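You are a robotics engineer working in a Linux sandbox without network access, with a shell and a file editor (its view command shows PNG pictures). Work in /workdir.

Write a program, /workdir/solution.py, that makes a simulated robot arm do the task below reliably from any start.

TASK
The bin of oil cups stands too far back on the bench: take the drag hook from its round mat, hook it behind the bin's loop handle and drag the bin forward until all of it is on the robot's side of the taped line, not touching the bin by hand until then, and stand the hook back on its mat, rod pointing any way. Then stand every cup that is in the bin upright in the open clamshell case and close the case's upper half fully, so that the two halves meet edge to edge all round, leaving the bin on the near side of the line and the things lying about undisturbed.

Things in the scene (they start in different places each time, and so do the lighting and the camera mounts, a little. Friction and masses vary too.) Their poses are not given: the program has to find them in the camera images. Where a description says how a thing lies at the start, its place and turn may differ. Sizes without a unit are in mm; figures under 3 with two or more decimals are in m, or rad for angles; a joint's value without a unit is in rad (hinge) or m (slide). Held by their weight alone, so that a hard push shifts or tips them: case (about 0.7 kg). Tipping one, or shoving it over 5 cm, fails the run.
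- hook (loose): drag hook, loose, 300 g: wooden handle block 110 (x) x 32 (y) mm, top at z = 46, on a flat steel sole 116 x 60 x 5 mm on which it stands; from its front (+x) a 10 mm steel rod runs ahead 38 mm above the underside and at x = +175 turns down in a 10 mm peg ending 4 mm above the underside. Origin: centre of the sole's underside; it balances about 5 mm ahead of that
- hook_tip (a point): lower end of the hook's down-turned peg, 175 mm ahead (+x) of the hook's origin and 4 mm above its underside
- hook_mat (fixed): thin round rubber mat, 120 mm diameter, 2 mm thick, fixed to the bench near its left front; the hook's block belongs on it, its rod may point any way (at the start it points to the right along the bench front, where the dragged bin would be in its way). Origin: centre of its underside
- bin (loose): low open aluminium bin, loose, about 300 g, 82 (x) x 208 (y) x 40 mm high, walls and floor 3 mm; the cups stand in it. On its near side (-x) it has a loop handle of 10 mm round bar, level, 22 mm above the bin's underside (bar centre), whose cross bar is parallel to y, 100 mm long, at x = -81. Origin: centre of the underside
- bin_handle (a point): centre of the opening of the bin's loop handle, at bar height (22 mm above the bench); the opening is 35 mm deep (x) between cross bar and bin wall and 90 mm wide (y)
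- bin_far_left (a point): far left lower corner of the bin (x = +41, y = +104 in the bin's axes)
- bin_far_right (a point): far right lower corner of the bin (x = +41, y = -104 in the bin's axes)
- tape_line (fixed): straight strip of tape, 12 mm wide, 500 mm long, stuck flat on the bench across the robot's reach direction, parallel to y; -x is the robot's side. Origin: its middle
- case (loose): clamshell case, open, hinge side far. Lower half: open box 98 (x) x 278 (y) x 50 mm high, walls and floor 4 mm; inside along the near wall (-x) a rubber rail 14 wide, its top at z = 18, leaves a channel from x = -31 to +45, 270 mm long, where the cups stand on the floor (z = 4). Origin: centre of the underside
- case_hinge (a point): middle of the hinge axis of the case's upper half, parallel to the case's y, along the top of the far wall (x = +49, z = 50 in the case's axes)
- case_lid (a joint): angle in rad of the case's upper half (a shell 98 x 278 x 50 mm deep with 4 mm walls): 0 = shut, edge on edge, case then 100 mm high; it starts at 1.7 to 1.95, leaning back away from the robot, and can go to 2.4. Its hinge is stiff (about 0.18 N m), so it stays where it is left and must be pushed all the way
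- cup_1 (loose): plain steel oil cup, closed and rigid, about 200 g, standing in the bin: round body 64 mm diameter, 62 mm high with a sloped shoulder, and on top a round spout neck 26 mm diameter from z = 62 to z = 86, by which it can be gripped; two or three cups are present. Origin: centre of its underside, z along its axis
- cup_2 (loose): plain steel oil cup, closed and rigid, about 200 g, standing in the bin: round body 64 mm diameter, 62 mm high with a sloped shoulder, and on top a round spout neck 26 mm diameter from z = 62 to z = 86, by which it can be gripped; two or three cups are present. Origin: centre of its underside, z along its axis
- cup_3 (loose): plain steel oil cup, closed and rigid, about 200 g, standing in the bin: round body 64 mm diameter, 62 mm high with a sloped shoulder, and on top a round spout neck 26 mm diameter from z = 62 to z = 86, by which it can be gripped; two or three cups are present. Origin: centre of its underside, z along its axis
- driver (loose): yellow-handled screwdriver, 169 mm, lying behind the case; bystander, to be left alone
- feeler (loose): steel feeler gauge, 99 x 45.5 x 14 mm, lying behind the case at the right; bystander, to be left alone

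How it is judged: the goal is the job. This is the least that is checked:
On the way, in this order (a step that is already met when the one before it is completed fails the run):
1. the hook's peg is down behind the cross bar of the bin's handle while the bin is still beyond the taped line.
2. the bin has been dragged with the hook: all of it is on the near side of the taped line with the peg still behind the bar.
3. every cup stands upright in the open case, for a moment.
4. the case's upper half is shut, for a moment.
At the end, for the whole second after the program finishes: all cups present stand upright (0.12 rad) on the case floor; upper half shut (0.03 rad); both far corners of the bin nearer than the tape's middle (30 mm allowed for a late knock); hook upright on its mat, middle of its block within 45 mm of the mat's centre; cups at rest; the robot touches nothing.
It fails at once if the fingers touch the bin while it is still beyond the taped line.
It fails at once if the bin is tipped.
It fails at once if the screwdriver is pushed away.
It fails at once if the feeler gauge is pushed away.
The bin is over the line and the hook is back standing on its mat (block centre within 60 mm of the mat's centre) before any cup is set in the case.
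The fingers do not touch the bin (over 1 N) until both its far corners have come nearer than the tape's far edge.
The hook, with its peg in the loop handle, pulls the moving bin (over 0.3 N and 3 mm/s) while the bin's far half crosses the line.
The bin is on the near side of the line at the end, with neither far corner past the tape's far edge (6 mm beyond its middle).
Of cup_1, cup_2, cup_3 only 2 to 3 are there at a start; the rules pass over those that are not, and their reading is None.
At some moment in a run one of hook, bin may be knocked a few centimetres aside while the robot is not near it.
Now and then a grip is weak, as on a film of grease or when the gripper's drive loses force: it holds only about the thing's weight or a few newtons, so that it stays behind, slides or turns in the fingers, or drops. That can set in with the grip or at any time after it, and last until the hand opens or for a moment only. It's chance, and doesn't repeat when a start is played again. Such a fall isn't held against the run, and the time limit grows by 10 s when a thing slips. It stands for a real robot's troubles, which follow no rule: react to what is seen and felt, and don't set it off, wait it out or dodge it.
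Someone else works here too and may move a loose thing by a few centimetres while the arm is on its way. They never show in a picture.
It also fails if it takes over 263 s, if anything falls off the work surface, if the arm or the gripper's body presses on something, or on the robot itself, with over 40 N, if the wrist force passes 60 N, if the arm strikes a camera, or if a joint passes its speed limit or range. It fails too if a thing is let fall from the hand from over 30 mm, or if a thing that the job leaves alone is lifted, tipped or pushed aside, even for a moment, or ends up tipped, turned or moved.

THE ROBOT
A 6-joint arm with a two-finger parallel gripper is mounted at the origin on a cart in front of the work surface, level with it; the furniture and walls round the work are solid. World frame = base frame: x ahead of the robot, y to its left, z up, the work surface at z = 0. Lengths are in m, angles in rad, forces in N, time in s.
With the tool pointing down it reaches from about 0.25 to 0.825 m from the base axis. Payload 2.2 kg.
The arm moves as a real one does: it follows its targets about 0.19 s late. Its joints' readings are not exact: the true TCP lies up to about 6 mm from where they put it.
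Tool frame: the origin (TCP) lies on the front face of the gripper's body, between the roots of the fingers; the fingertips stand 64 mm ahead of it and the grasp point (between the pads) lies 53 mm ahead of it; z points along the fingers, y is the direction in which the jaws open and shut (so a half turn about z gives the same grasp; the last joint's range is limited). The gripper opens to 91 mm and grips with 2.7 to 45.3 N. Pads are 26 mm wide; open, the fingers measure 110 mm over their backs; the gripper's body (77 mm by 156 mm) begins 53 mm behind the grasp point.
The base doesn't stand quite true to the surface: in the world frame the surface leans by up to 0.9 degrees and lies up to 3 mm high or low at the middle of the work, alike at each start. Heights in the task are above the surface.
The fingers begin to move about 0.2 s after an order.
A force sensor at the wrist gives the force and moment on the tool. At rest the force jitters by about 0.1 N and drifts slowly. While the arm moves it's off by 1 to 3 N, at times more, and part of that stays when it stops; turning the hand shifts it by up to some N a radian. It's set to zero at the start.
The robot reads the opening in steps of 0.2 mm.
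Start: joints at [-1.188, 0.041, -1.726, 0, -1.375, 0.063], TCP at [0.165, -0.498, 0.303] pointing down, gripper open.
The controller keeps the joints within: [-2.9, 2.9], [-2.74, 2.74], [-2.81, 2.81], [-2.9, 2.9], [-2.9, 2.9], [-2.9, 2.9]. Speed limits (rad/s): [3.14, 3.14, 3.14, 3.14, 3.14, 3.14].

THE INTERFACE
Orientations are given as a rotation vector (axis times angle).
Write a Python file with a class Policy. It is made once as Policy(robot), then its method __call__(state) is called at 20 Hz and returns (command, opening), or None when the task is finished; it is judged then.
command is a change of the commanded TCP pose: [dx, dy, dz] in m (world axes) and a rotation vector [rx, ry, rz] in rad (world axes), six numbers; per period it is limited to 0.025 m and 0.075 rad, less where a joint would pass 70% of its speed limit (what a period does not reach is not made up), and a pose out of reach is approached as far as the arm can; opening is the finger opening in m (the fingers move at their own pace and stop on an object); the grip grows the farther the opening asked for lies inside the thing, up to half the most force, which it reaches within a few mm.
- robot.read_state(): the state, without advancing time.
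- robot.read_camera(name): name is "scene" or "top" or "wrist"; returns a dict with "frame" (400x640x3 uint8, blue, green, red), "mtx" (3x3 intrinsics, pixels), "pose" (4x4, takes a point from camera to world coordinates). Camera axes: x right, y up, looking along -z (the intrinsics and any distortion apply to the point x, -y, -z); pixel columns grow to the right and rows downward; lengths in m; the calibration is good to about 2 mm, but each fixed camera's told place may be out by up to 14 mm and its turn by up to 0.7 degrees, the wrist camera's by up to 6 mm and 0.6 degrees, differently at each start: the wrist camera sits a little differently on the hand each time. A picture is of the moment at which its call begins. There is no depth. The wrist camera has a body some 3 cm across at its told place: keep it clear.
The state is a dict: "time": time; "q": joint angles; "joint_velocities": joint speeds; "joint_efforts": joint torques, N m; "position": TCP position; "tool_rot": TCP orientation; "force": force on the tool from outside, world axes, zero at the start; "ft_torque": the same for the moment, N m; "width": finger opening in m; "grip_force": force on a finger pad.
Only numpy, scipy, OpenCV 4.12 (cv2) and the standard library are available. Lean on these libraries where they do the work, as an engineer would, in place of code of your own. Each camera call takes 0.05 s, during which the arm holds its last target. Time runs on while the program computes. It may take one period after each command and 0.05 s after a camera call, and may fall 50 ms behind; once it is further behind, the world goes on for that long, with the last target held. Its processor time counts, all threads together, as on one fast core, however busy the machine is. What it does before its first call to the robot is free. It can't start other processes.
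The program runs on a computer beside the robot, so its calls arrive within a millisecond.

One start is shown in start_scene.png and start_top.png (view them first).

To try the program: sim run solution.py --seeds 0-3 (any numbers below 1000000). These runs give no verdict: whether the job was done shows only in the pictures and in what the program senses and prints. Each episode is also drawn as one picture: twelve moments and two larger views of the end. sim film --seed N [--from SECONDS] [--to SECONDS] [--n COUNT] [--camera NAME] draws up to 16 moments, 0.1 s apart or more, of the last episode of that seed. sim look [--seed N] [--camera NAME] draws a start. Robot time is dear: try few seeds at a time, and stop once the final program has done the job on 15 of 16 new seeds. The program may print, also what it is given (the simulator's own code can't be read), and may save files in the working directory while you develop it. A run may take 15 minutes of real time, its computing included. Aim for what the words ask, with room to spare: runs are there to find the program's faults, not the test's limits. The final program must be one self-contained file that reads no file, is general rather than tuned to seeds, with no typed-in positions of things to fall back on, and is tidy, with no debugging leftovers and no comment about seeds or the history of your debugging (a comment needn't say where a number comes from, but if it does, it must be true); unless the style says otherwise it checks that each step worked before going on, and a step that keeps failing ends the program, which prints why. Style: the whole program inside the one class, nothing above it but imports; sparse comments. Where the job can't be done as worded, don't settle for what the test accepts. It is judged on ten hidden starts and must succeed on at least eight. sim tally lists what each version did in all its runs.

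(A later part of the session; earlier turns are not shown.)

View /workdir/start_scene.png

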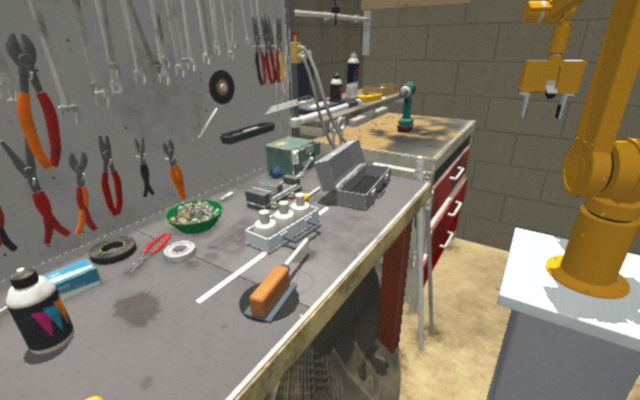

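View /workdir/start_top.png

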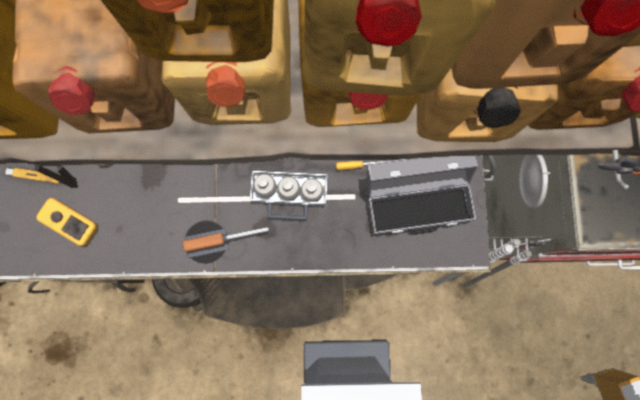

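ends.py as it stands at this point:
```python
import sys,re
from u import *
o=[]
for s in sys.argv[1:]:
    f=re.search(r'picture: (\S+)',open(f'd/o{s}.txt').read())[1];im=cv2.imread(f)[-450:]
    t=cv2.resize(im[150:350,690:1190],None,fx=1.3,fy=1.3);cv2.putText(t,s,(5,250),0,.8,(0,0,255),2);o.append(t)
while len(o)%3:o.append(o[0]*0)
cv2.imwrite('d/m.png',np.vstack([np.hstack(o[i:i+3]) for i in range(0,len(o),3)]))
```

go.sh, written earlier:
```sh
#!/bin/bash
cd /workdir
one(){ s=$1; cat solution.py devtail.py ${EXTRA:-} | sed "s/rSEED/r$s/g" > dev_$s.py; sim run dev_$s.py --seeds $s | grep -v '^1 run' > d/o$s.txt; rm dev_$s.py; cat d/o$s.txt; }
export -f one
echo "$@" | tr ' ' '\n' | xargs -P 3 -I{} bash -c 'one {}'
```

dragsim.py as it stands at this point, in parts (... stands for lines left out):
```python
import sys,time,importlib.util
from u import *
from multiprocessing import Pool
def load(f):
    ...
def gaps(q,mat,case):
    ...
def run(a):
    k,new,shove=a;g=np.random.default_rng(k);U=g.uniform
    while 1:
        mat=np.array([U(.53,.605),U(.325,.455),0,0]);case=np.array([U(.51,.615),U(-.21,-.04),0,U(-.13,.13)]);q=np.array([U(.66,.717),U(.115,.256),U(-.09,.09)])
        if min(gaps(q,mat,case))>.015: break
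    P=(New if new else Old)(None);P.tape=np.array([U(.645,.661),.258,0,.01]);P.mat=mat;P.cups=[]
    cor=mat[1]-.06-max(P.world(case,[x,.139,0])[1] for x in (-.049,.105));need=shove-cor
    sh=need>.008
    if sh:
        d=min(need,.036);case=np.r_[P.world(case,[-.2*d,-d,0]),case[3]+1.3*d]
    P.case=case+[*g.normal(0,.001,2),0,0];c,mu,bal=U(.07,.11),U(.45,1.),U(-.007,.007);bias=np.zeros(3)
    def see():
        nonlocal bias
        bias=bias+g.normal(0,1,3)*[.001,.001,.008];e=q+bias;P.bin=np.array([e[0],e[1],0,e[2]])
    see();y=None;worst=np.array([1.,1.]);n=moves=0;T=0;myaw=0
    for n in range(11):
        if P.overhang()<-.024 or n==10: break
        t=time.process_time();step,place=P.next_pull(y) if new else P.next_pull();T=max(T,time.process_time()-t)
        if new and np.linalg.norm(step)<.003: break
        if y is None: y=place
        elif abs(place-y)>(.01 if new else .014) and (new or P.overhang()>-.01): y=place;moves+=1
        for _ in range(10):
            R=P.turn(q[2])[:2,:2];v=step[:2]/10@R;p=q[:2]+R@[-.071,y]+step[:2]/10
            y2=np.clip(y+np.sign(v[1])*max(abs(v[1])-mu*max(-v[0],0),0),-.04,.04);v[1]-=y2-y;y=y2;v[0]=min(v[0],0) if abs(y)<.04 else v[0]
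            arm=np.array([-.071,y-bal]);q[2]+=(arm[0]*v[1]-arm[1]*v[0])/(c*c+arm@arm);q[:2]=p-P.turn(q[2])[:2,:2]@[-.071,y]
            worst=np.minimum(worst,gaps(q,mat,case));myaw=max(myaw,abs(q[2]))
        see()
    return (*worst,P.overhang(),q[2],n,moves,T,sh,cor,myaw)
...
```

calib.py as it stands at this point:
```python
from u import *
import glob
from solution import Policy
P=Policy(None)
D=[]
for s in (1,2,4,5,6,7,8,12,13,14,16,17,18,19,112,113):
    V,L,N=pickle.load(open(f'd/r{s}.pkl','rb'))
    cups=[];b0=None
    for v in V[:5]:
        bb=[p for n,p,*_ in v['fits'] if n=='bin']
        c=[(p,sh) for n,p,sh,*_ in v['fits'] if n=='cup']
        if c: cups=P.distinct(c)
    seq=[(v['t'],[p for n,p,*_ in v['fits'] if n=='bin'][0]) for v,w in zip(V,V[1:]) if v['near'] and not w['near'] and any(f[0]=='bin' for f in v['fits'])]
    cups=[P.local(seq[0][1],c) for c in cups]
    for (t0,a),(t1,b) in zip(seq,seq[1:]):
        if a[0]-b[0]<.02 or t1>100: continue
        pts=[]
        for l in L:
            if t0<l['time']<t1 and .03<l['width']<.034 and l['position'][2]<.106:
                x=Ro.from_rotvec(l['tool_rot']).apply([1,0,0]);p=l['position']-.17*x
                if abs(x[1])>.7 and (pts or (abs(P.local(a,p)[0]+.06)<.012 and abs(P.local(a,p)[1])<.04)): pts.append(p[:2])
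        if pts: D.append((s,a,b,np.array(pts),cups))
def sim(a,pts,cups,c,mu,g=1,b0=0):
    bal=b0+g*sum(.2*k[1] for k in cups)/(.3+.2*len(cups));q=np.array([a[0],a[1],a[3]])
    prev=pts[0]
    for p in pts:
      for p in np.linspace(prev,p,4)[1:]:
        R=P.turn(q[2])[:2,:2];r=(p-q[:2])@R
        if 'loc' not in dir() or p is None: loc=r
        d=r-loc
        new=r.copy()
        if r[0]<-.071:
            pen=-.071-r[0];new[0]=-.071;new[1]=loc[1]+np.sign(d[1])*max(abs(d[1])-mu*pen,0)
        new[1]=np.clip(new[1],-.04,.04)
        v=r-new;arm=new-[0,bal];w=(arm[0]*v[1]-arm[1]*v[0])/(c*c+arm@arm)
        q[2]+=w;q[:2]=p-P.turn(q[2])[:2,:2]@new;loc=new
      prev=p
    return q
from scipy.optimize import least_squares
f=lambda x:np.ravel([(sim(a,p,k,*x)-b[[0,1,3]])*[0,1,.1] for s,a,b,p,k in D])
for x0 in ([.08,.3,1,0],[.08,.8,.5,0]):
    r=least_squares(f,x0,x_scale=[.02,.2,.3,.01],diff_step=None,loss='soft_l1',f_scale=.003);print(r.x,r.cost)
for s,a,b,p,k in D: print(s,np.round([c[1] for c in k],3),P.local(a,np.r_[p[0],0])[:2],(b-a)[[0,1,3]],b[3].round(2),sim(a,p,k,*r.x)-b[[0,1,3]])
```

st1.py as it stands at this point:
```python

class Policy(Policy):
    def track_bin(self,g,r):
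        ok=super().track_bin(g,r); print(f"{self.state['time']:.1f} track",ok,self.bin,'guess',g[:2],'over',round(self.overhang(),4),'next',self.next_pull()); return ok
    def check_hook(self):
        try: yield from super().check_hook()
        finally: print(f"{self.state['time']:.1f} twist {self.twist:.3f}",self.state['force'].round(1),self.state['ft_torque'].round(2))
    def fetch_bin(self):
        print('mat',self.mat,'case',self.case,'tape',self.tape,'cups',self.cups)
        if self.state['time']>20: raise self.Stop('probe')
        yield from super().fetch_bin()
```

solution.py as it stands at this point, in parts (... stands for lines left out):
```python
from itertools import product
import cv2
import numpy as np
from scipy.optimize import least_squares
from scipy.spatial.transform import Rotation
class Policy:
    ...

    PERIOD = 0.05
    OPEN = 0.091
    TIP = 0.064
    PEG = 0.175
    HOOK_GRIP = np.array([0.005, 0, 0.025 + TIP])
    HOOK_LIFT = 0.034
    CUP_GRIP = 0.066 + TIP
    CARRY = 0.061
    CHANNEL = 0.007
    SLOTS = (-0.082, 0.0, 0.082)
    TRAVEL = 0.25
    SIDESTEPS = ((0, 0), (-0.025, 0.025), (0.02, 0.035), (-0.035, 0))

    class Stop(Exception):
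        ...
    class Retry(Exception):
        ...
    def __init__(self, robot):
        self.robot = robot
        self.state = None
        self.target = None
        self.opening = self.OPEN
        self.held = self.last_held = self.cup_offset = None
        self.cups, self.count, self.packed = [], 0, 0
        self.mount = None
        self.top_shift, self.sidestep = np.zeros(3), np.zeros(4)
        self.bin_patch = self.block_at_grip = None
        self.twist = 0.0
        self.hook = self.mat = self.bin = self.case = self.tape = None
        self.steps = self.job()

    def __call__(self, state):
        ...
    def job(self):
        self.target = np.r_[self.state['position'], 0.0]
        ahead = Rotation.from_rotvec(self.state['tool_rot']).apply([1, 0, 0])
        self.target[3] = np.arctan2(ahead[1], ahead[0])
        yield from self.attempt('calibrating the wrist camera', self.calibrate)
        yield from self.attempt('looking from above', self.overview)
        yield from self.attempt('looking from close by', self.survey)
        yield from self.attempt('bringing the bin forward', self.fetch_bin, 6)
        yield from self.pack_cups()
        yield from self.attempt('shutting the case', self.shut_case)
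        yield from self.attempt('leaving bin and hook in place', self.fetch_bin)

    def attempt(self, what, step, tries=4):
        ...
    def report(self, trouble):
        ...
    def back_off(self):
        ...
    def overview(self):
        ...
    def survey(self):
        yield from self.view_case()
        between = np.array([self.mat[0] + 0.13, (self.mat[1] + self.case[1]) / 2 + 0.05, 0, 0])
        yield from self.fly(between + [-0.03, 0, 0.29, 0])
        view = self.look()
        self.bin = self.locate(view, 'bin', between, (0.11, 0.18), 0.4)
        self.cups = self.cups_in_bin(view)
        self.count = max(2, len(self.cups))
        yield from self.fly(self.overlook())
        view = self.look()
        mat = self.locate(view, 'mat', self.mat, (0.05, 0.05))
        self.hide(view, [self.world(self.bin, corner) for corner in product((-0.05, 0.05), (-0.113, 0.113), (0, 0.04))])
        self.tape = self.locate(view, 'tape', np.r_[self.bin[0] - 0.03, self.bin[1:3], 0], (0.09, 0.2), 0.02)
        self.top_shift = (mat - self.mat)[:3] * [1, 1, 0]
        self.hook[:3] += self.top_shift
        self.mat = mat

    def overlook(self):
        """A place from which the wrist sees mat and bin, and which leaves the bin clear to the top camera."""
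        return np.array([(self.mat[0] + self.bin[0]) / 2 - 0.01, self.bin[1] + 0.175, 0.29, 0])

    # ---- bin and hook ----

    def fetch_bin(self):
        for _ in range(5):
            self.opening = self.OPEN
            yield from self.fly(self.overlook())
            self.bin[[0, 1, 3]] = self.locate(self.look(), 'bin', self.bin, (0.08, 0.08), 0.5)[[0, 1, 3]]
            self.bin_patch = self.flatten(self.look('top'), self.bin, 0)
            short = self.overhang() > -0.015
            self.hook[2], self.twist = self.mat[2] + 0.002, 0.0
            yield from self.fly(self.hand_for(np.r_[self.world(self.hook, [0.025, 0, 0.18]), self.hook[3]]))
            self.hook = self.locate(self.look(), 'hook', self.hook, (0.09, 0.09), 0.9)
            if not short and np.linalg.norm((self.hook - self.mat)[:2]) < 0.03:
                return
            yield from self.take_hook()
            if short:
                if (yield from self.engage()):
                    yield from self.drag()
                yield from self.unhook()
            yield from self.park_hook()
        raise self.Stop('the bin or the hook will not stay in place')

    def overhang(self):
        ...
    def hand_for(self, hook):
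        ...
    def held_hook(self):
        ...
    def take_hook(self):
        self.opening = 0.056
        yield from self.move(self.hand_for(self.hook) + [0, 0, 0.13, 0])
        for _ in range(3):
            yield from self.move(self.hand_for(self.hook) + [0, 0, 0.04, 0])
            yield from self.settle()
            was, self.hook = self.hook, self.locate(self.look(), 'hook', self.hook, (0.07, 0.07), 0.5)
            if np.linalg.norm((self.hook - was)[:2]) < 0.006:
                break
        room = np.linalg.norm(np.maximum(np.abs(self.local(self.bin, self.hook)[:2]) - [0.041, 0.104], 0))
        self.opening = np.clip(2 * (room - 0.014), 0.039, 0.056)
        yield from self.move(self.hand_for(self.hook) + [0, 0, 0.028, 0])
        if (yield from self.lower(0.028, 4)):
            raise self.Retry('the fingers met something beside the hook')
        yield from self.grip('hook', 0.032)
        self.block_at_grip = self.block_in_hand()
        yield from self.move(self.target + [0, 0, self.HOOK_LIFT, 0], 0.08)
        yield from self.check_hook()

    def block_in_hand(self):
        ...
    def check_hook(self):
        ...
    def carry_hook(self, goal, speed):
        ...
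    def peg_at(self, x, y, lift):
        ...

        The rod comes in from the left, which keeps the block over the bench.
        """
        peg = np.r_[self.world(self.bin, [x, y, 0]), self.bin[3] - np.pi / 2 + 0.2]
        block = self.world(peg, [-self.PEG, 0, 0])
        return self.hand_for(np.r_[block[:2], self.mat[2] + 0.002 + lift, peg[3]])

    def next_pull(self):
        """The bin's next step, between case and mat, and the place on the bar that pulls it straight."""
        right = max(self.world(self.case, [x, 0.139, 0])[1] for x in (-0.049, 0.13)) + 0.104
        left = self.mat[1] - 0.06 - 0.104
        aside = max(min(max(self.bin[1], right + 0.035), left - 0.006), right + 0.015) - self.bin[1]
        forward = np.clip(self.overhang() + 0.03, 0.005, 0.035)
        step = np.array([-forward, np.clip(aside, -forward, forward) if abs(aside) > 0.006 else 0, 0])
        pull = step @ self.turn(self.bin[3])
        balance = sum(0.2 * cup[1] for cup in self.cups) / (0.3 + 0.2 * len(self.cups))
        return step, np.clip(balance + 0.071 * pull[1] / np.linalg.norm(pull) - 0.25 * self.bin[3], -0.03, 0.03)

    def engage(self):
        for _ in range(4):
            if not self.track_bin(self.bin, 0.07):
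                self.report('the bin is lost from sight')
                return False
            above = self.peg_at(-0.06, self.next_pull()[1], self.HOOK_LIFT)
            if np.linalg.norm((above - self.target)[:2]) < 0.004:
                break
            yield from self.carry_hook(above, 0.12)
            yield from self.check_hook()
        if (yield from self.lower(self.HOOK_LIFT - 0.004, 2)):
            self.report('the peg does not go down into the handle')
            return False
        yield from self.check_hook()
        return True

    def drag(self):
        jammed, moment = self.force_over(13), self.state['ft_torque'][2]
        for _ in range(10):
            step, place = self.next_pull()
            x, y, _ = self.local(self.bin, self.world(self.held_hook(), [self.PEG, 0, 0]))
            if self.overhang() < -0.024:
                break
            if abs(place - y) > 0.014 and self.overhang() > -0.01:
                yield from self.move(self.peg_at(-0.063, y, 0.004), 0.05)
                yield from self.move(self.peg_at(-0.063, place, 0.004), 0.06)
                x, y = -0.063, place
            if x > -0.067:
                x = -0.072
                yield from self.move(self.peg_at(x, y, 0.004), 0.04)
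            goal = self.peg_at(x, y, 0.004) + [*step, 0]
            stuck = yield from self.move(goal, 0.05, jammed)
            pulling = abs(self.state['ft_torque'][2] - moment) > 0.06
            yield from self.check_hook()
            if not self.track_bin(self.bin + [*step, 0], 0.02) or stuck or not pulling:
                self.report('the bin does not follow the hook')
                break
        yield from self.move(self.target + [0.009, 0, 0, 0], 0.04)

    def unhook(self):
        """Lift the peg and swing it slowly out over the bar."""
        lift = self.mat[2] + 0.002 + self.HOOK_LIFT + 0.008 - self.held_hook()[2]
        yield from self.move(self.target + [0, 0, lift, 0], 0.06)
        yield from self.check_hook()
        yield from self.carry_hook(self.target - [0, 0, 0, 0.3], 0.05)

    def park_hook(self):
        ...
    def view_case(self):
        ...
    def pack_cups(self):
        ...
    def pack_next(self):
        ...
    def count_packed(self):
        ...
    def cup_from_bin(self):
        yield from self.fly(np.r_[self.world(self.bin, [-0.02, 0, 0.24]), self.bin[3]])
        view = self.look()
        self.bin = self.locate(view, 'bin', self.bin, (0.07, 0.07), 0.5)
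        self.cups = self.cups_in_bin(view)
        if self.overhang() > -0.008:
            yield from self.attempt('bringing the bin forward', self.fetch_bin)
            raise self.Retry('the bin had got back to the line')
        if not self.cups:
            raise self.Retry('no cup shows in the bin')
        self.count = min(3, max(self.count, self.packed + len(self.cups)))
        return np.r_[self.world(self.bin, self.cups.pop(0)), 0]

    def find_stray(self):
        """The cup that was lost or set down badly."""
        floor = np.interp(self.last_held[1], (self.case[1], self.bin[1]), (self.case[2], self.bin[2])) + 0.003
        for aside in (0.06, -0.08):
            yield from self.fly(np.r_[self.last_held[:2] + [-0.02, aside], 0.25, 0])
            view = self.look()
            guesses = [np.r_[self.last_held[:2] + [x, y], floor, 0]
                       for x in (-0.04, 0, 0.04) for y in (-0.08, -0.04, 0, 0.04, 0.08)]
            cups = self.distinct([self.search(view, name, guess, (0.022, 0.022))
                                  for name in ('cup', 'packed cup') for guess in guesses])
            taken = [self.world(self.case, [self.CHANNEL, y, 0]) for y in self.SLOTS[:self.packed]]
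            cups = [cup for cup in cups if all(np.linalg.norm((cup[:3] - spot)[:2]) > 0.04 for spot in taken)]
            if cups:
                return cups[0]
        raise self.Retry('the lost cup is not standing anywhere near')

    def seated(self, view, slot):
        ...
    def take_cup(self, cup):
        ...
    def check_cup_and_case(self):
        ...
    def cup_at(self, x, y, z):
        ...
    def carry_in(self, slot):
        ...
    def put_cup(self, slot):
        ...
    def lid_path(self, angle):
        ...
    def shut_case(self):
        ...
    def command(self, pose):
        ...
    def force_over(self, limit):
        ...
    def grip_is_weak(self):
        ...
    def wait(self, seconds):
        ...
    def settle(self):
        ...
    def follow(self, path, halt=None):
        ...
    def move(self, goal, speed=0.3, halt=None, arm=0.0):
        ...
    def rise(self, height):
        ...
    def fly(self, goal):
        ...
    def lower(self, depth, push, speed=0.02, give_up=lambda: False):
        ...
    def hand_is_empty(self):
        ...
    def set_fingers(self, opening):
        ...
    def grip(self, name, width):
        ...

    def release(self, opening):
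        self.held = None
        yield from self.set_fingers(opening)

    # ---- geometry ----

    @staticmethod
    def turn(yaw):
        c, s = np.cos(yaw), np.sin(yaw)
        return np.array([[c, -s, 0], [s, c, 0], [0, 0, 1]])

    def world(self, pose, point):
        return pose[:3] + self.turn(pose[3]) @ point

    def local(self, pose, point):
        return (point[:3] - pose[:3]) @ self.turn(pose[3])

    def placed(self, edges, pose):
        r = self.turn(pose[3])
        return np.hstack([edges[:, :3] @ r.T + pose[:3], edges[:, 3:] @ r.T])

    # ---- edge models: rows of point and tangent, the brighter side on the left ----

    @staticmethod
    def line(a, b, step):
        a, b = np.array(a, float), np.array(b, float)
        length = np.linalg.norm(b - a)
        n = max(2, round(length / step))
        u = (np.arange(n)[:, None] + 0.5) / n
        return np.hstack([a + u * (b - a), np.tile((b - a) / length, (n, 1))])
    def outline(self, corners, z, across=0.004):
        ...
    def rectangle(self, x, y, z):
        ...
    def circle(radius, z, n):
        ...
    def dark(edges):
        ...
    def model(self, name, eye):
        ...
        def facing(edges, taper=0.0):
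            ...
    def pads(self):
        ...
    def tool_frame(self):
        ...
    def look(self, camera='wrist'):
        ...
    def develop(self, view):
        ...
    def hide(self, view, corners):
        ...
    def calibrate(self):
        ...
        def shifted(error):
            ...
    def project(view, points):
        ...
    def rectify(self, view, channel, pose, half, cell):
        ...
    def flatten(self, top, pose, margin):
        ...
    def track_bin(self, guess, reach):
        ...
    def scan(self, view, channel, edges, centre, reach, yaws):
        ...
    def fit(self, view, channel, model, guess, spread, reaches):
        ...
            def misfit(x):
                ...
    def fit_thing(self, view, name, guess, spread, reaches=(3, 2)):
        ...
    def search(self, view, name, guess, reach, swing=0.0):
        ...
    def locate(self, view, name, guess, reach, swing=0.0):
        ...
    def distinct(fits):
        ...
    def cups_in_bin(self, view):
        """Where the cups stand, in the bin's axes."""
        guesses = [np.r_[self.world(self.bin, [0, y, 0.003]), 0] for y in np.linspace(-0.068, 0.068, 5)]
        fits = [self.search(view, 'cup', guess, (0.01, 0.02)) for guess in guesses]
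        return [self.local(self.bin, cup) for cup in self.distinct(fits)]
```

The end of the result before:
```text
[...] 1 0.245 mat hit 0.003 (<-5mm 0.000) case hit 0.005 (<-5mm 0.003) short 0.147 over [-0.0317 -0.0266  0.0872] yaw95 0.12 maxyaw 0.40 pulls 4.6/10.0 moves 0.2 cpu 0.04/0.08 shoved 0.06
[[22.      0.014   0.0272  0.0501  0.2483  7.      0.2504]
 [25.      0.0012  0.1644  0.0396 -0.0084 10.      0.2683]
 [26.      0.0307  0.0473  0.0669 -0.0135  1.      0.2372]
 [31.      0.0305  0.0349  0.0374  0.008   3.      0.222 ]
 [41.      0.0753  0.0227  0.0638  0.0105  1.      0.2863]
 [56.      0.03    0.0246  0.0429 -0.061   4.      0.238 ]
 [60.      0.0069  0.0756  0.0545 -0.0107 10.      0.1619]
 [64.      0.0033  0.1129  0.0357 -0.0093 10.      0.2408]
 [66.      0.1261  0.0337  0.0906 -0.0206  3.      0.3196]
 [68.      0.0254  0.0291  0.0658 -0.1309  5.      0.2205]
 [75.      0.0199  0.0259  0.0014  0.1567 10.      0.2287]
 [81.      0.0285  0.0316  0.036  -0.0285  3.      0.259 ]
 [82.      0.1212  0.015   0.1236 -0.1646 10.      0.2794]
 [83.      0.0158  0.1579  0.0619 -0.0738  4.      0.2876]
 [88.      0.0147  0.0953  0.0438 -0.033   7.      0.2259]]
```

```bash
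cd /workdir; python3 - <<'E'
s=open('plan_try.py').read()
def rep(a,b):
    global s
    assert s.count(a)==1,a; s=s.replace(a,b)
rep("for forward, aside, wanted in plan.reshape(-1, 3).tolist():","for heading, wanted in plan[1:].reshape(-1, 2).tolist():")
rep("step = complex(-forward, aside) / 2 * np.exp(-1j * yaw)","step = -plan[0] / 2 * np.exp(1j * (heading - yaw))")
i=s.index("            return np.r_[0.2 * np.minimum(gaps");j=s.index("    @staticmethod\n    def outside")
s=s[:i]+'''            return np.r_[0.1 * np.minimum(gaps - 0.03, 0), np.minimum(gaps - 0.012, 0), 1.5 * (overhang.max() + 0.03),
                         0.07 * yaw, 0.1 * np.array(moves), 0.002 * plan[1::2], 0.03 * plan[2::2]]

        pulls = int(max(self.overhang() + 0.03, 0) / 0.03) + 1
        limits = np.r_[0.005, np.tile([-1.5, -0.032], pulls)], np.r_[0.045, np.tile([1.5, 0.032], pulls)]
        fits = [least_squares(faults, np.r_[0.03, heading, np.zeros(2 * pulls - 1)], bounds=limits,
                              x_scale=limits[1], max_nfev=15) for heading in (-1.2, 0, 1.2)]
        length, heading, place = min(fits, key=lambda fit: fit.cost).x[:3]
        return self.turn(heading) @ [-length, 0, 0], place

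'''+s[j:]
open('plan_try.py','w').write(s)
E
OMP_NUM_THREADS=1 python3 dragsim.py plan_try.py 600 '[(1,0),(1,.245)]'
```

```text
1 0 mat hit 0.017 (<-5mm 0.005) case hit 0.015 (<-5mm 0.010) short 0.062 over [-0.0321 -0.0294  0.0734] yaw95 0.05 maxyaw 0.48 pulls 4.9/10.0 moves 0.5 cpu 0.08/0.14 shoved 0.00
1 0.245 mat hit 0.015 (<-5mm 0.005) case hit 0.008 (<-5mm 0.005) short 0.037 over [-0.0321 -0.0295  0.0389] yaw95 0.04 maxyaw 0.39 pulls 4.8/10.0 moves 0.4 cpu 0.08/0.14 shoved 0.07
[[ 25.      -0.003    0.1661   0.0351  -0.0009  10.       0.2683]
 [ 60.       0.0022   0.0822   0.1282   0.2714  10.       0.1619]
 [ 64.      -0.0032   0.1153   0.0274  -0.0206  10.       0.2408]
 [ 82.       0.0329  -0.0062  -0.0313   0.0053   8.       0.2794]
 [ 83.      -0.0056   0.0575   0.032    0.2737  10.       0.2876]
 [ 86.       0.0087   0.0748   0.0822   0.3418  10.       0.2939]
 [ 88.       0.006    0.0966   0.0326  -0.0916  10.       0.2259]
 [123.      -0.0104   0.1587   0.1068   0.1554  10.       0.308 ]
 [136.       0.0065   0.1248   0.0406  -0.0892  10.       0.2733]
 [156.       0.0147   0.2032   0.0499  -0.0255  10.       0.3213]
 [162.       0.0328  -0.0048  -0.0304   0.0296   8.       0.2736]
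 [215.      -0.0023   0.1441   0.0513  -0.1796  10.       0.2855]
 [262.       0.0063   0.0169   0.0388   0.2359  10.       0.2058]
 [269.       0.0206  -0.0094  -0.0324   0.011    8.       0.2399]
 [284.       0.0097   0.0218   0.1071   0.1259  10.       0.1795]]
```

```bash
cd /workdir; sed 's/        if y is None: y=place/        print(n,P.bin,step,round(place,3),np.round(gaps(q,mat,case),3))\n        if y is None: y=place/; s/^    see();y=None/    print("mat",mat,"case",case);see();y=None/; s/^if __name__.*/for k in eval(sys.argv[2]): run((k,1,.245))\nif 0:/' dragsim.py > ds1.py; python3 ds1.py plan_try.py 25,86,156,136,82
```

```text
mat [0.5421 0.325  0.     0.    ] case [ 0.5327 -0.1474  0.     -0.1295]
0 [0.6712 0.2559 0.     0.0612] [-0.0043  0.0175  0.    ] -0.01 [0.024 0.168]
1 [0.6672 0.2568 0.     0.0461] [-0.0033  0.0164  0.    ] -0.01 [0.022 0.169]
2 [0.6645 0.2579 0.     0.0346] [-0.0032  0.0169  0.    ] -0.008 [0.019 0.17 ]
3 [0.6625 0.259  0.     0.0264] [-0.0024 -0.0245  0.    ] -0.01 [0.017 0.171]
4 [0.6575 0.2559 0.     0.0243] [-0.002  -0.0252  0.    ] -0.004 [0.014 0.169]
5 [0.6551 0.2535 0.     0.0408] [-0.0066  0.0239  0.    ] -0.004 [0.011 0.167]
6 [0.6491 0.2563 0.     0.0262] [-0.0032 -0.0196  0.    ] -0.013 [0.006 0.169]
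7 [0.646  0.2552 0.     0.0258] [-0.0027  0.0192  0.    ] -0.013 [0.002 0.166]
8 [0.6452 0.2553 0.     0.0223] [-0.0025  0.0187  0.    ] -0.012 [0.    0.167]
9 [0.6427 0.2561 0.     0.0203] [-0.0019  0.0172  0.    ] -0.013 [-0.002  0.168]
mat [0.5762 0.3478 0.     0.    ] case [ 0.5746 -0.1467  0.     -0.0342]
0 [ 0.7028  0.2515  0.     -0.0528] [-0.003  -0.0429  0.    ] -0.028 [0.034 0.159]
1 [0.6939 0.2336 0.     0.1156] [-0.0031  0.0442  0.    ] -0.032 [0.012 0.134]
2 [0.6951 0.232  0.     0.1071] [-0.0031  0.0441  0.    ] -0.026 [0.013 0.134]
3 [0.6961 0.2324 0.     0.1074] [-0.0031  0.044   0.    ] -0.021 [0.014 0.134]
4 [0.6962 0.2314 0.     0.1106] [-0.0031  0.0441  0.    ] -0.02 [0.015 0.134]
5 [0.6987 0.2321 0.     0.106 ] [-0.0031  0.0431  0.    ] -0.022 [0.016 0.134]
6 [0.7005 0.2325 0.     0.1041] [-0.0029 -0.0406  0.    ] -0.031 [0.017 0.135]
7 [0.6902 0.2088 0.     0.2445] [-0.0027  0.0359  0.    ] -0.032 [0.009 0.109]
8 [0.6964 0.2099 0.     0.2667] [-0.0187 -0.0232  0.    ] -0.017 [0.013 0.11 ]
9 [0.6764 0.1938 0.     0.3307] [-0.0151 -0.0195  0.    ] -0.022 [0.014 0.091]
mat [0.5404 0.3256 0.     0.    ] case [ 0.5202 -0.1975  0.     -0.0635]
0 [0.7034 0.2468 0.     0.0431] [-0.0062  0.0208  0.    ] -0.005 [0.058 0.209]
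1 [0.6983 0.2485 0.     0.0239] [-0.0051  0.02    0.    ] -0.005 [0.054 0.21 ]
2 [0.6935 0.2494 0.     0.0164] [-0.0087 -0.022   0.    ] -0.006 [0.05  0.211]
3 [0.6846 0.2468 0.     0.0274] [-0.0021 -0.0233  0.    ] -0.003 [0.04  0.206]
4 [0.6815 0.2463 0.     0.028 ] [-0.0019 -0.0224  0.    ] -0.004 [0.037 0.205]
5 [0.6794 0.245  0.     0.0352] [-0.0055  0.0209  0.    ] -0.006 [0.034 0.203]
6 [0.6749 0.2471 0.     0.0293] [-0.0049  0.0198  0.    ] -0.006 [0.03  0.205]
7 [0.6703 0.2466 0.     0.016 ] [-0.0033  0.0185  0.    ] -0.007 [0.027 0.206]
8 [ 0.6659  0.2473  0.     -0.0013] [-0.007  0.023  0.   ] -0.001 [0.024 0.207]
9 [ 0.6579  0.2486  0.     -0.0197] [-0.0038 -0.0268  0.    ] -0.005 [0.018 0.21 ]
mat [0.5396 0.3341 0.     0.    ] case [ 0.5222 -0.1468  0.      0.0874]
0 [ 0.6874  0.2483  0.     -0.0636] [-0.0062 -0.0245  0.    ] -0.002 [0.053 0.149]
1 [ 0.6818  0.247   0.     -0.0462] [-0.004  -0.0237  0.    ] -0.005 [0.046 0.146]
2 [ 0.6772  0.2463  0.     -0.0539] [-0.0074 -0.0234  0.    ] -0.012 [0.043 0.144]
3 [ 0.6709  0.2444  0.     -0.0457] [-0.0021  0.0203  0.    ] -0.01 [0.035 0.14 ]
4 [ 0.668   0.2461  0.     -0.0554] [-0.0031 -0.0202  0.    ] -0.006 [0.033 0.141]
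5 [ 0.6641  0.2461  0.     -0.0566] [-0.002 -0.023  0.   ] -0.018 [0.031 0.14 ]
6 [ 0.6615  0.2418  0.     -0.0125] [-0.0032 -0.0346  0.    ] -0.013 [0.024 0.134]
7 [0.6559 0.2381 0.     0.0131] [-0.0028 -0.0325  0.    ] -0.008 [0.016 0.127]
8 [0.6505 0.2342 0.     0.0279] [-0.0222  0.0176  0.    ] -0.032 [0.011 0.125]
9 [ 0.6347  0.2368  0.     -0.1115] [-0.0024 -0.03    0.    ] -0.008 [0.006 0.13 ]
mat [0.6048 0.4361 0.     0.    ] case [ 0.5329 -0.0434  0.     -0.0238]
0 [ 0.7147  0.1458  0.     -0.0337] [-0.0032  0.0448  0.    ] 0.016 [0.138 0.031]
1 [ 0.7067  0.1601  0.     -0.1278] [-0.005   0.0331  0.    ] 0.029 [0.121 0.014]
2 [ 0.695   0.1763  0.     -0.2028] [-0.0191  0.02    0.    ] 0.025 [ 0.103 -0.004]
3 [ 0.6747  0.1951  0.     -0.2219] [-0.0169  0.0211  0.    ] 0.022 [0.079 0.005]
4 [ 0.6542  0.2135  0.     -0.2609] [-0.0175  0.0113  0.    ] 0.028 [0.056 0.019]
5 [ 0.6395  0.2252  0.     -0.2462] [-0.0211  0.0014  0.    ] 0.027 [0.04  0.027]
6 [ 0.6219  0.2309  0.     -0.1855] [-0.0204 -0.0068  0.    ] 0.026 [0.033 0.031]
7 [ 0.6048  0.2311  0.     -0.0887] [-0.0192 -0.0082  0.    ] 0.025 [0.038 0.033]
```

```bash
cd /workdir; python3 - <<'E'
s=open('plan_try.py').read()
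i=s.index("        def faults(plan):");j=s.index("    @staticmethod\n    def outside")
s=s[:i]+'''        def faults(plan):
            length, headings, places = plan[0], plan[1::2], plan[2::2]
            middle, yaw, path, slips = self.bin[0] + 1j * self.bin[1], self.bin[3], [], []
            for heading, at in np.repeat(np.c_[headings, places], 2, axis=0).tolist():
                peg, step = complex(-0.071, at), -length / 2 * np.exp(1j * (heading - yaw))
                slips.append(max(abs(heading - yaw) - 0.5, 0) * (0.035 - at * np.sign(step.imag)))
                turn = (peg.conjugate() * step).imag / (abs(peg) ** 2 + 0.088 ** 2)
                middle += (peg + step - peg * np.exp(1j * turn)) * np.exp(1j * yaw)
                yaw += turn
                path.append((middle, np.exp(1j * yaw)))
            middles, turns = np.array(path).T[:, :, None]
            points = middles + turns * corners
            gaps = np.c_[self.outside((mat - middles) / turns, 0.041, 0.104) - 0.06,
                         self.outside((case_corners - middles) / turns, 0.041, 0.104),
                         self.outside((points[:, 1:] - case) / case_turn, 0.077, 0.139)].ravel()
            overhang = ((points[-1, :2] - tape) * np.exp(-1j * self.tape[3])).real.max()
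            shifts = np.diff(places, prepend=places[0] if place is None else place)
            return np.r_[0.1 * np.minimum(gaps - 0.03, 0), np.minimum(gaps - 0.012, 0), 1.5 * (overhang + 0.03),
                         0.06 * yaw, slips, 0.1 * shifts, 0.002 * headings, 0.03 * places]

        pulls = int(max(self.overhang() + 0.03, 0) / 0.03) + 1
        upper = np.r_[0.045, np.tile([1.5, 0.035], pulls)]
        fits = [least_squares(faults, upper * np.r_[0.7, np.tile([side, -side], pulls)], x_scale=upper, max_nfev=15,
                              bounds=(np.r_[0.005, -upper[1:]], upper)) for side in (-0.7, 0, 0.7)]
        length, heading, place = min(fits, key=lambda fit: fit.cost).x[:3]
        return self.turn(heading) @ [-length, 0, 0], place

'''+s[j:]
open('plan_try.py','w').write(s)
E
OMP_NUM_THREADS=1 python3 dragsim.py plan_try.py 600 '[(0,0),(1,0),(1,.245)]'
```

```text
0 0 mat hit 0.083 (<-5mm 0.065) case hit 0.022 (<-5mm 0.020) short 0.000 over [-0.0334 -0.0295 -0.0249] yaw95 0.06 maxyaw 0.26 pulls 3.5/5.0 moves 0.5 cpu 0.00/0.00 shoved 0.00
1 0 mat hit 0.028 (<-5mm 0.017) case hit 0.023 (<-5mm 0.012) short 0.007 over [-0.0322 -0.0294 -0.0258] yaw95 0.04 maxyaw 0.60 pulls 4.7/10.0 moves 0.2 cpu 0.10/0.17 shoved 0.00
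1 0.245 mat hit 0.015 (<-5mm 0.008) case hit 0.010 (<-5mm 0.003) short 0.000 over [-0.0322 -0.0294 -0.0259] yaw95 0.04 maxyaw 0.48 pulls 4.7/9.0 moves 0.1 cpu 0.09/0.17 shoved 0.07
[[ 25.      -0.0039   0.0487  -0.0288   0.0713   7.       0.2683]
 [ 60.      -0.0095  -0.0063  -0.0333   0.0589   9.       0.1619]
 [ 64.      -0.009    0.0176  -0.0311   0.0765   6.       0.2408]
 [ 82.       0.0187  -0.0032  -0.0278   0.0271   7.       0.2794]
 [ 83.      -0.0035   0.0596  -0.0302   0.0275   7.       0.2876]
 [123.      -0.0058   0.0766  -0.0287  -0.0248   8.       0.308 ]
 [162.       0.0225  -0.0004  -0.0284   0.0485   7.       0.2736]
 [215.      -0.0063   0.0573  -0.0257   0.0336   6.       0.2855]
 [269.       0.0192  -0.004   -0.0285   0.0132   7.       0.2399]
 [359.       0.0134  -0.0114  -0.0278  -0.0076   8.       0.2466]
 [445.      -0.0037   0.0222  -0.0289   0.0104   8.       0.258 ]
 [488.      -0.0073   0.0309  -0.0326   0.0795   6.       0.2526]
 [505.       0.017   -0.003   -0.029   -0.0405   8.       0.2503]
 [515.      -0.0012   0.0081  -0.0316   0.045    8.       0.1826]]
```

```bash
cd /workdir; python3 - <<'E'
s=open('plan_try.py').read()
def rep(a,b):
    global s
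    assert s.count(a)==1,a; s=s.replace(a,b)
i=s.index("    def next_pull(self");j=s.index("    def engage(self):")
s=s[:i]+'''    def trail(self, length, headings, places):
        """The bin's middle (complex) and yaw after each half of some pulls, and how far the peg would slip."""
        middle, yaw, path = complex(*self.bin[:2]), self.bin[3], []
        for heading, place in np.repeat(np.c_[headings, places], 2, axis=0).tolist():
            peg, step = complex(-0.071, place), -length / 2 * np.exp(1j * (heading - yaw))
            slip = max(abs(heading - yaw) - 0.5, 0) * (0.035 - place * np.sign(step.imag))
            turn = (peg.conjugate() * step).imag / (abs(peg) ** 2 + self.BIN_SPREAD ** 2)
            middle += (peg + step - peg * np.exp(1j * turn)) * np.exp(1j * yaw)
            yaw += turn
            path.append((middle, yaw, slip))
        return [np.array(column) for column in zip(*path)]

    def next_pull(self, place=None):
        """Plan a way between mat and case; returns the peg's first step and place, and where that leaves the bin."""
        case_middle = self.world(self.case, [0.028, 0, 0])
        mat, case, tape = (complex(*pose[:2]) for pose in (self.mat, case_middle, self.tape))
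        case_turn = np.exp(1j * self.case[3])
        case_corners = case + case_turn * np.array([0.077 + 0.139j, -0.077 + 0.139j])

        def faults(plan):
            headings, places = plan[1::2], plan[2::2]
            middles, yaws, slips = self.trail(plan[0], headings, places)
            middles, turns = middles[:, None], np.exp(1j * yaws[:, None])
            corners = middles + turns * np.array([0.041 + 0.104j, 0.041 - 0.104j, -0.041 - 0.104j])
            gaps = np.c_[self.outside((mat - middles) / turns, 0.041, 0.104) - 0.06,
                         self.outside((case_corners - middles) / turns, 0.041, 0.104),
                         self.outside((corners[:, 1:] - case) / case_turn, 0.077, 0.139)].ravel()
            overhang = ((corners[-1, :2] - tape) * np.exp(-1j * self.tape[3])).real.max()
            shifts = np.diff(places, prepend=places[0] if place is None else place)
            return np.r_[0.1 * np.minimum(gaps - 0.03, 0), np.minimum(gaps - 0.012, 0), 1.5 * (overhang + 0.03),
                         0.06 * yaws[-1], slips, 0.1 * shifts, 0.002 * headings, 0.03 * places]

        pulls = int(max(self.overhang() + 0.03, 0) / 0.03) + 1
        upper = np.r_[0.045, np.tile([1.5, 0.035], pulls)]
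        fits = [least_squares(faults, upper * np.r_[0.7, np.tile([side, -side], pulls)], x_scale=upper, max_nfev=15,
                              bounds=(np.r_[0.005, -upper[1:]], upper)) for side in (-0.7, 0, 0.7)]
        length, heading, wanted = min(fits, key=lambda fit: fit.cost).x[:3]
        middles, yaws, _ = self.trail(length, [heading], [wanted])
        after = np.array([middles[-1].real, middles[-1].imag, self.bin[2], yaws[-1]])
        return self.turn(heading) @ [-length, 0, 0], wanted, after

'''+s[j:]
rep('''    def placed(self, edges, pose):
''','''    @staticmethod
    def outside(point, x, y):
        """How far a complex point lies outside a rectangle of half sides x and y; negative inside."""
        dx, dy = np.abs(point.real) - x, np.abs(point.imag) - y
        return np.hypot(np.maximum(dx, 0), np.maximum(dy, 0)) + np.minimum(np.maximum(dx, dy), 0)

    def placed(self, edges, pose):
''')
rep("room = np.linalg.norm(np.maximum(np.abs(self.local(self.bin, self.hook)[:2]) - [0.041, 0.104], 0))","room = self.outside(complex(*self.local(self.bin, self.hook)[:2]), 0.041, 0.104)")
rep("    CUP_GRIP =","    BIN_SPREAD = 0.088\n    CUP_GRIP =")
rep("self.peg_at(-0.06, self.next_pull()[1], self.HOOK_LIFT)","self.peg_at(-0.06, np.clip(self.next_pull()[1], -0.03, 0.03), self.HOOK_LIFT)")
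i=s.index("    def drag(self):");j=s.index("    def unhook(self):")
s=s[:i]+'''    def drag(self):
        jammed, moment = self.force_over(13), self.state['ft_torque']
        for _ in range(12):
            if self.overhang() < -0.024:
                break
            x, y, _ = self.local(self.bin, self.world(self.held_hook(), [self.PEG, 0, 0]))
            step, place, expected = self.next_pull(y)
            if abs(place - y) > 0.01:
                yield from self.move(self.peg_at(-0.063, y, 0.004), 0.05)
                yield from self.move(self.peg_at(-0.063, place, 0.004), 0.06)
                x, y = -0.063, place
            if x > -0.067:
                x = -0.072
                yield from self.move(self.peg_at(x, y, 0.004), 0.04)
            stuck = yield from self.move(self.peg_at(x, y, 0.004) + [*step, 0], 0.05, jammed)
            pulling = np.linalg.norm(self.state['ft_torque'] - moment) > 0.15
            yield from self.check_hook()
            self.track_bin(expected, 0.02)
            if stuck or not pulling:
                self.report('the bin does not follow the hook')
                break
        yield from self.move(self.target + [0.009, 0, 0, 0], 0.04)

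'''+s[j:]
rep('''        yield from self.attempt('bringing the bin forward', self.fetch_bin, 6)
''','''        yield from self.make_way()
        yield from self.attempt('bringing the bin forward', self.fetch_bin, 6)
''')
rep('''    def fetch_bin(self):
''','''    def make_way(self):
        """Where the bin could not pass between mat and case, slide the case a little to the right."""
        gap = self.mat[1] - 0.06 - max(self.world(self.case, [x, 0.139, 0])[1] for x in (-0.049, 0.105))
        if gap < 0.232:
            self.report(f'only {gap * 1000:.0f} mm between mat and case')
            goal = self.case[1] - min(0.245 - gap, 0.035)
            yield from self.attempt('making way for the bin', lambda: self.slide_case(goal))

    def slide_case(self, goal):
        """Draw the case along by the inside of its right end wall."""
        self.opening = 0.0
        yield from self.view_case()
        way = np.clip(self.case[1] - goal, 0, 0.035)
        start, end = (np.r_[self.world(self.case, [-0.005, y, 0.038 + self.TIP]), self.case[3]]
                      for y in (-0.11, -0.126 - way))
        yield from self.move(start + [0, 0, 0.04, 0])
        if (yield from self.lower(0.04, 4)):
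            raise self.Retry('the fingers met the case from above')
        yield from self.move(end, 0.04, self.force_over(15))
        yield from self.move(self.target + [0, 0.01, 0, 0], 0.05)
        yield from self.rise(self.TRAVEL)
        yield from self.view_case()
        if self.case[1] > goal + 0.01:
            raise self.Retry('the case has not moved far enough')

    def fetch_bin(self):
''')
rep("        self.cups = self.cups_in_bin(view)\n        self.count = max(2, len(self.cups))\n","        self.count = max(2, len(self.cups_in_bin(view)))\n")
rep("        self.cups, self.count, self.packed = [], 0, 0\n","        self.count = self.packed = 0\n")
rep("        self.cups = self.cups_in_bin(view)\n","        cups = self.cups_in_bin(view)\n")
s=s.replace("self.cups:","cups:").replace("len(self.cups))","len(cups))")
rep("return np.r_[self.world(self.bin, self.cups.pop(0)), 0]","return cups[0]")
rep('''        """Where the cups stand, in the bin's axes."""
''','')
rep('''        fits = [self.search(view, 'cup', guess, (0.01, 0.02)) for guess in guesses]
        return [self.local(self.bin, cup) for cup in self.distinct(fits)]
''','''        return self.distinct([self.search(view, 'cup', guess, (0.01, 0.02)) for guess in guesses])
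''')
open('solution.py','w').write(s)
E
grep -n "cups\b" solution.py; awk 'length>120{print FILENAME": "FNR}' solution.py
sed -i 's/step,place=P.next_pull(y) if new/step,place=P.next_pull(y)[:2] if new/; s/sh=need>.008/sh=need>.013/' dragsim.py; OMP_NUM_THREADS=1 python3 dragsim.py solution.py 300 '[(1,.245)]' | head -1
cat > st1.py <<'E'

class Policy(Policy):
    def track_bin(self,g,r):
        ok=super().track_bin(g,r); print(f"{self.state['time']:.1f} track",ok,self.bin[[0,1,3]],'guess',g[[0,1,3]],'over',round(self.overhang(),4),f'twist {self.twist:.3f}',self.state['force'].round(1)); return ok
    def next_pull(self,*a):
        r=super().next_pull(*a); print('   pull',a,r[0],round(r[1],3)); return r
    def view_case(self):
        v=yield from super().view_case(); print('case',self.case); return v
    def overlook(self):
        print('mat',self.mat,'bin',self.bin); return super().overlook()
    def pack_cups(self):
        print('bin',self.bin,self.overhang(),'hook',self.hook)
        raise self.Stop('probe'); yield
E
EXTRA=st1.py ./go.sh 126 210 211 >/dev/null; cat d/o126.txt d/o210.txt d/o211.txt; python3 ends.py 126 210 211
```

View /workdir/d/m.png

```text
10:    """Drag the bin over the line with the hook, park the hook, pack the cups and shut the case.
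68:        yield from self.pack_cups()
344:    # ---- cups ----
352:    def pack_cups(self):
357:        raise self.Stop('the cups do not stay in their places')
389:        cups = self.cups_in_bin(view)
393:        if not cups:
395:        self.count = min(3, max(self.count, self.packed + len(cups)))
396:        return cups[0]
406:            cups = self.distinct([self.search(view, name, guess, (0.022, 0.022))
409:            cups = [cup for cup in cups if all(np.linalg.norm((cup[:3] - spot)[:2]) > 0.04 for spot in taken)]
410:            if cups:
411:                return cups[0]
890:        """The convincing cups among some fits, each once, from right to left."""
891:        cups = []
893:            if share > 0.55 and all(np.linalg.norm((cup - other)[:2]) > 0.055 for other in cups):
894:                cups.append(cup)
895:        return sorted(cups, key=lambda cup: cup[1])
1 0.245 mat hit 0.020 (<-5mm 0.013) case hit 0.013 (<-5mm 0.003) short 0.000 over [-0.0322 -0.0294 -0.0264] yaw95 0.03 maxyaw 0.48 pulls 4.7/9.0 moves 0.1 cpu 0.09/0.14 shoved 0.04
seed 126: ran (54.48 s, 1.73 s of it while the program computed)
  peaks (forces smoothed over 0.04 s; joint_speed as a share of its limit): {'wrist_N': 10.46, 'joint_speed': 0.39}; upsets: ['case was moved 18 mm at 3.5 s', 'hook knocked at 22.1 s']
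  printed:
    case [ 0.5428 -0.0667 -0.0003  0.1285]
    mat [ 0.5581  0.3418  0.     -1.7051] bin [ 0.6888  0.1689  0.0015 -0.0142]
    8 s: only 204 mm between mat and case
    case [ 0.5427 -0.0666 -0.0004  0.1284]
    case [ 0.5458 -0.1023 -0.0005  0.142 ]
    mat [ 0.5571  0.3481  0.0021 -1.7051] bin [ 0.6888  0.1689  0.0015 -0.0142]
    28.4 track True [ 0.6892  0.1694 -0.0153] guess [ 0.6892  0.1694 -0.0153] over 0.0831 twist -0.003 [-0.2  0.2 -3.1]
       pull () [-0.0254  0.0144  0.    ] 0.003
    30.5 track True [ 0.6892  0.1694 -0.0153] guess [ 0.6892  0.1694 -0.0153] over 0.0831 twist 0.015 [-0.2  0.1 -2.7]
       pull () [-0.0254  0.0144  0.    ] 0.003
       pull (0.003690696522402879,) [-0.0253  0.0144  0.    ] 0.003
    34.6 track True [ 0.6652  0.1768 -0.1037] guess [ 0.6634  0.179  -0.0837] over 0.0681 twist 0.010 [ 5.  -1.5 -3.1]
       pull (0.0039746754176445,) [-0.0224 -0.0016  0.    ] 0.005
    35.4 track True [ 0.6471  0.177  -0.0734] guess [ 0.6432  0.1773 -0.0734] over 0.0471 twist 0.039 [ 5.4 -0.1 -3.1]
       pull (0.004979490982494247,) [-0.0226 -0.0072  0.    ] 0.005
    36.5 track True [0.625  0.1758 0.0034] guess [ 0.625   0.1738 -0.0166] over 0.0171 twist 0.044 [ 5.3  0.9 -3.2]
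       pull (0.004738802917686294,) [-0.0229 -0.0074  0.    ] -0.0
    38.0 track True [0.6019 0.1731 0.0827] guess [0.6021 0.1712 0.0427] over 0.0001 twist 0.046 [ 5.2  0.8 -3.1]
       pull (0.0057703026858803436,) [-0.013   0.0002  0.    ] -0.009
    39.7 track True [0.5911 0.1724 0.0469] guess [0.5891 0.1723 0.0669] over -0.0144 twist 0.044 [ 5.   0.2 -3.2]
       pull (-0.010235196482761187,) [-0.0131  0.0024  0.    ] -0.014
    40.4 track True [0.5785 0.1727 0.0173] guess [0.5785 0.1727 0.0173] over -0.0301 twist 0.044 [ 5.1 -0.3 -3.1]
    mat [ 0.5571  0.3481  0.0021 -1.7051] bin [0.5785 0.1727 0.0015 0.0173]
    bin [ 0.5777  0.1731  0.0015 -0.0108] -0.028795029808099757 hook [0.5601 0.3512 0.0041 3.1295]
    Stopped at 53 s: probe
seed 126 drawn, picture: /workdir/pics/film_93_126.png
seed 210: ran (76.35 s, 2.0 s of it while the program computed)
  peaks (forces smoothed over 0.04 s; joint_speed as a share of its limit): {'wrist_N': 7.68, 'joint_speed': 0.42}; upsets: ['case was moved 23 mm at 3.7 s', 'hook knocked at 60.7 s']
  printed:
    case [ 0.5095 -0.0463 -0.0002  0.0413]
    mat [ 0.558   0.3056  0.     -1.8081] bin [0.7004 0.2346 0.0033 0.0853]
    8 s: only 180 mm between mat and case
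    case [ 0.5094 -0.0463 -0.0006  0.0422]
    case [ 0.5099 -0.0805 -0.0011  0.0536]
    mat [ 0.5594  0.3371  0.001  -1.8081] bin [0.7004 0.2346 0.0033 0.0853]
    28.7 track True [0.7011 0.2344 0.0841] guess [0.7011 0.2344 0.0841] over 0.0927 twist -0.001 [-0.5 -0.2 -3. ]
       pull () [-0.0025 -0.0357  0.    ] -0.034
    30.6 track True [0.7011 0.2344 0.0841] guess [0.7011 0.2344 0.0841] over 0.0927 twist -0.015 [-0.2 -0.  -2.9]
       pull () [-0.0025 -0.0357  0.    ] -0.034
       pull (-0.02996202283271341,) [-0.0025 -0.0357  0.    ] -0.034
    34.9 track True [0.6931 0.2197 0.2053] guess [0.6912 0.2091 0.2453] over 0.0964 twist -0.000 [ 1.3  3.1 -2.7]
       pull (-0.04269005936794988,) [-0.0021 -0.0295  0.    ] -0.035
    36.6 track True [0.6821 0.1986 0.3459] guess [0.6847 0.1974 0.3259] over 0.0978 twist -0.004 [ 1.   3.8 -2.5]
       pull (-0.04278830628803033,) [-0.0147 -0.0187  0.    ] -0.034
    38.4 track True [0.6666 0.1807 0.3599] guess [0.6666 0.1807 0.3599] over 0.0832 twist -0.001 [ 2.8  3.  -2.8]
       pull (-0.042653446222600096,) [-0.0237  0.0035  0.    ] -0.035
    39.5 track True [0.6513 0.1765 0.2308] guess [0.6489 0.1779 0.2508] over 0.0564 twist -0.003 [ 2.7 -0.1 -3.1]
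       pull (-0.04248647183440366,) [-0.0234  0.0076  0.    ] -0.018
    42.6 track True [0.633  0.176  0.1359] guess [0.6307 0.1777 0.1359] over 0.029 twist -0.000 [ 3.6 -0.3 -2.5]
       pull (-0.015548233824912454,) [-0.0255  0.0031  0.    ] -0.005
    45.3 track True [0.61   0.1762 0.1111] guess [0.608  0.176  0.0911] over 0.0036 twist -0.002 [ 4.1 -0.1 -2.3]
       pull (-0.003971386658374396,) [-0.0144  0.0001  0.    ] -0.015
    47.2 track True [0.598  0.1767 0.0856] guess [0.5962 0.1745 0.0856] over -0.0109 twist -0.001 [ 3.8  0.1 -2.7]
       pull (-0.017131018887140793,) [-0.0167 -0.0013  0.    ] -0.029
    49.3 track True [0.5844 0.1751 0.0502] guess [0.5825 0.173  0.0502] over -0.0282 twist 0.001 [ 4.1  0.7 -2.3]
    mat [ 0.5594  0.3371  0.001  -1.8081] bin [0.5844 0.1751 0.0033 0.0502]
    mat [ 0.5594  0.3371  0.001  -1.8081] bin [0.5854 0.1686 0.0033 0.0449]
    bin [0.5854 0.1685 0.0033 0.0453] -0.027786351436909662 hook [0.5623 0.3498 0.003  3.1514]
    Stopped at 75 s: probe
seed 210 drawn, picture: /workdir/pics/film_91_210.png
seed 211: ran (59.23 s, 2.03 s of it while the program computed)
  peaks (forces smoothed over 0.04 s; joint_speed as a share of its limit): {'wrist_N': 8.16, 'joint_speed': 0.42}; upsets: ['case was moved 22 mm at 4.1 s', 'bin knocked at 26.3 s']
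  printed:
    case [ 0.5732 -0.0646 -0.0001  0.0448]
    mat [ 0.5307  0.3312  0.     -1.7464] bin [ 0.7143  0.2557  0.003  -0.0577]
    8 s: only 204 mm between mat and case
    case [ 0.5733 -0.0646 -0.0003  0.0466]
    case [ 0.5726 -0.0998 -0.0013  0.063 ]
    mat [ 0.5366  0.3434  0.0027 -1.7464] bin [ 0.7143  0.2557  0.003  -0.0577]
    29.1 track True [ 0.715   0.2556 -0.0585] guess [ 0.715   0.2556 -0.0585] over 0.103 twist -0.003 [-0.1  0.  -2.9]
       pull () [-0.0115 -0.0337  0.    ] -0.035
    31.1 track True [ 0.715   0.2556 -0.0585] guess [ 0.715   0.2556 -0.0585] over 0.103 twist 0.014 [-0.3  0.1 -2.9]
       pull () [-0.0115 -0.0337  0.    ] -0.035
       pull (-0.02953620529188974,) [-0.0115 -0.0337  0.    ] -0.035
    35.4 track True [0.6976 0.2421 0.0663] guess [0.6983 0.2321 0.0863] over 0.0843 twist 0.014 [ 2.   3.3 -2.6]
       pull (-0.04082048552118706,) [-0.008  -0.0389  0.    ] -0.035
    37.3 track True [0.6795 0.2171 0.2475] guess [0.6824 0.2137 0.2275] over 0.0834 twist 0.007 [ 2.   3.6 -2.7]
       pull (-0.043493073202822946,) [-0.0098 -0.0299  0.    ] -0.035
    39.4 track True [0.6623 0.1936 0.3565] guess [0.6649 0.1924 0.3365] over 0.0756 twist 0.019 [ 2.1  3.6 -2.7]
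       pull (-0.04382183467096842,) [-0.0206 -0.0122  0.    ] -0.035
    41.0 track True [0.6444 0.1775 0.3205] guess [0.6438 0.1794 0.3205] over 0.0545 twist 0.014 [ 3.3  2.9 -2.8]
       pull (-0.041930586152736836,) [-0.0238  0.0009  0.    ] -0.035
    42.0 track True [0.628  0.1711 0.1847] guess [0.6256 0.1727 0.2247] over 0.0256 twist 0.007 [ 4.2  0.8 -3.1]
       pull (-0.04279183299310276,) [-0.0227  0.0056  0.    ] -0.035
    43.0 track True [0.6099 0.1662 0.0645] guess [0.6097 0.1702 0.0845] over -0.0043 twist 0.013 [ 1.7 -1.2 -2.9]
       pull (-0.039679115744477286,) [-0.0234  0.0012  0.    ] -0.032
    43.9 track True [ 0.5908  0.1626 -0.0411] guess [ 0.5888  0.1627 -0.0011] over -0.0239 twist 0.015 [ 4.   1.5 -3.2]
       pull (-0.04193891670760271,) [-0.0049 -0.0038  0.    ] -0.035
    45.2 track True [ 0.5797  0.1598 -0.0526] guess [ 0.5856  0.1595 -0.0326] over -0.0339 twist 0.010 [ 3.2  2.5 -3.1]
    mat [ 0.5366  0.3434  0.0027 -1.7464] bin [ 0.5797  0.1598  0.003  -0.0526]
    bin [ 0.5819  0.1575  0.003  -0.0132] -0.035671555451215434 hook [0.539  0.343  0.0047 3.1243]
    Stopped at 58 s: probe
seed 211 drawn, picture: /workdir/pics/film_92_211.png
```

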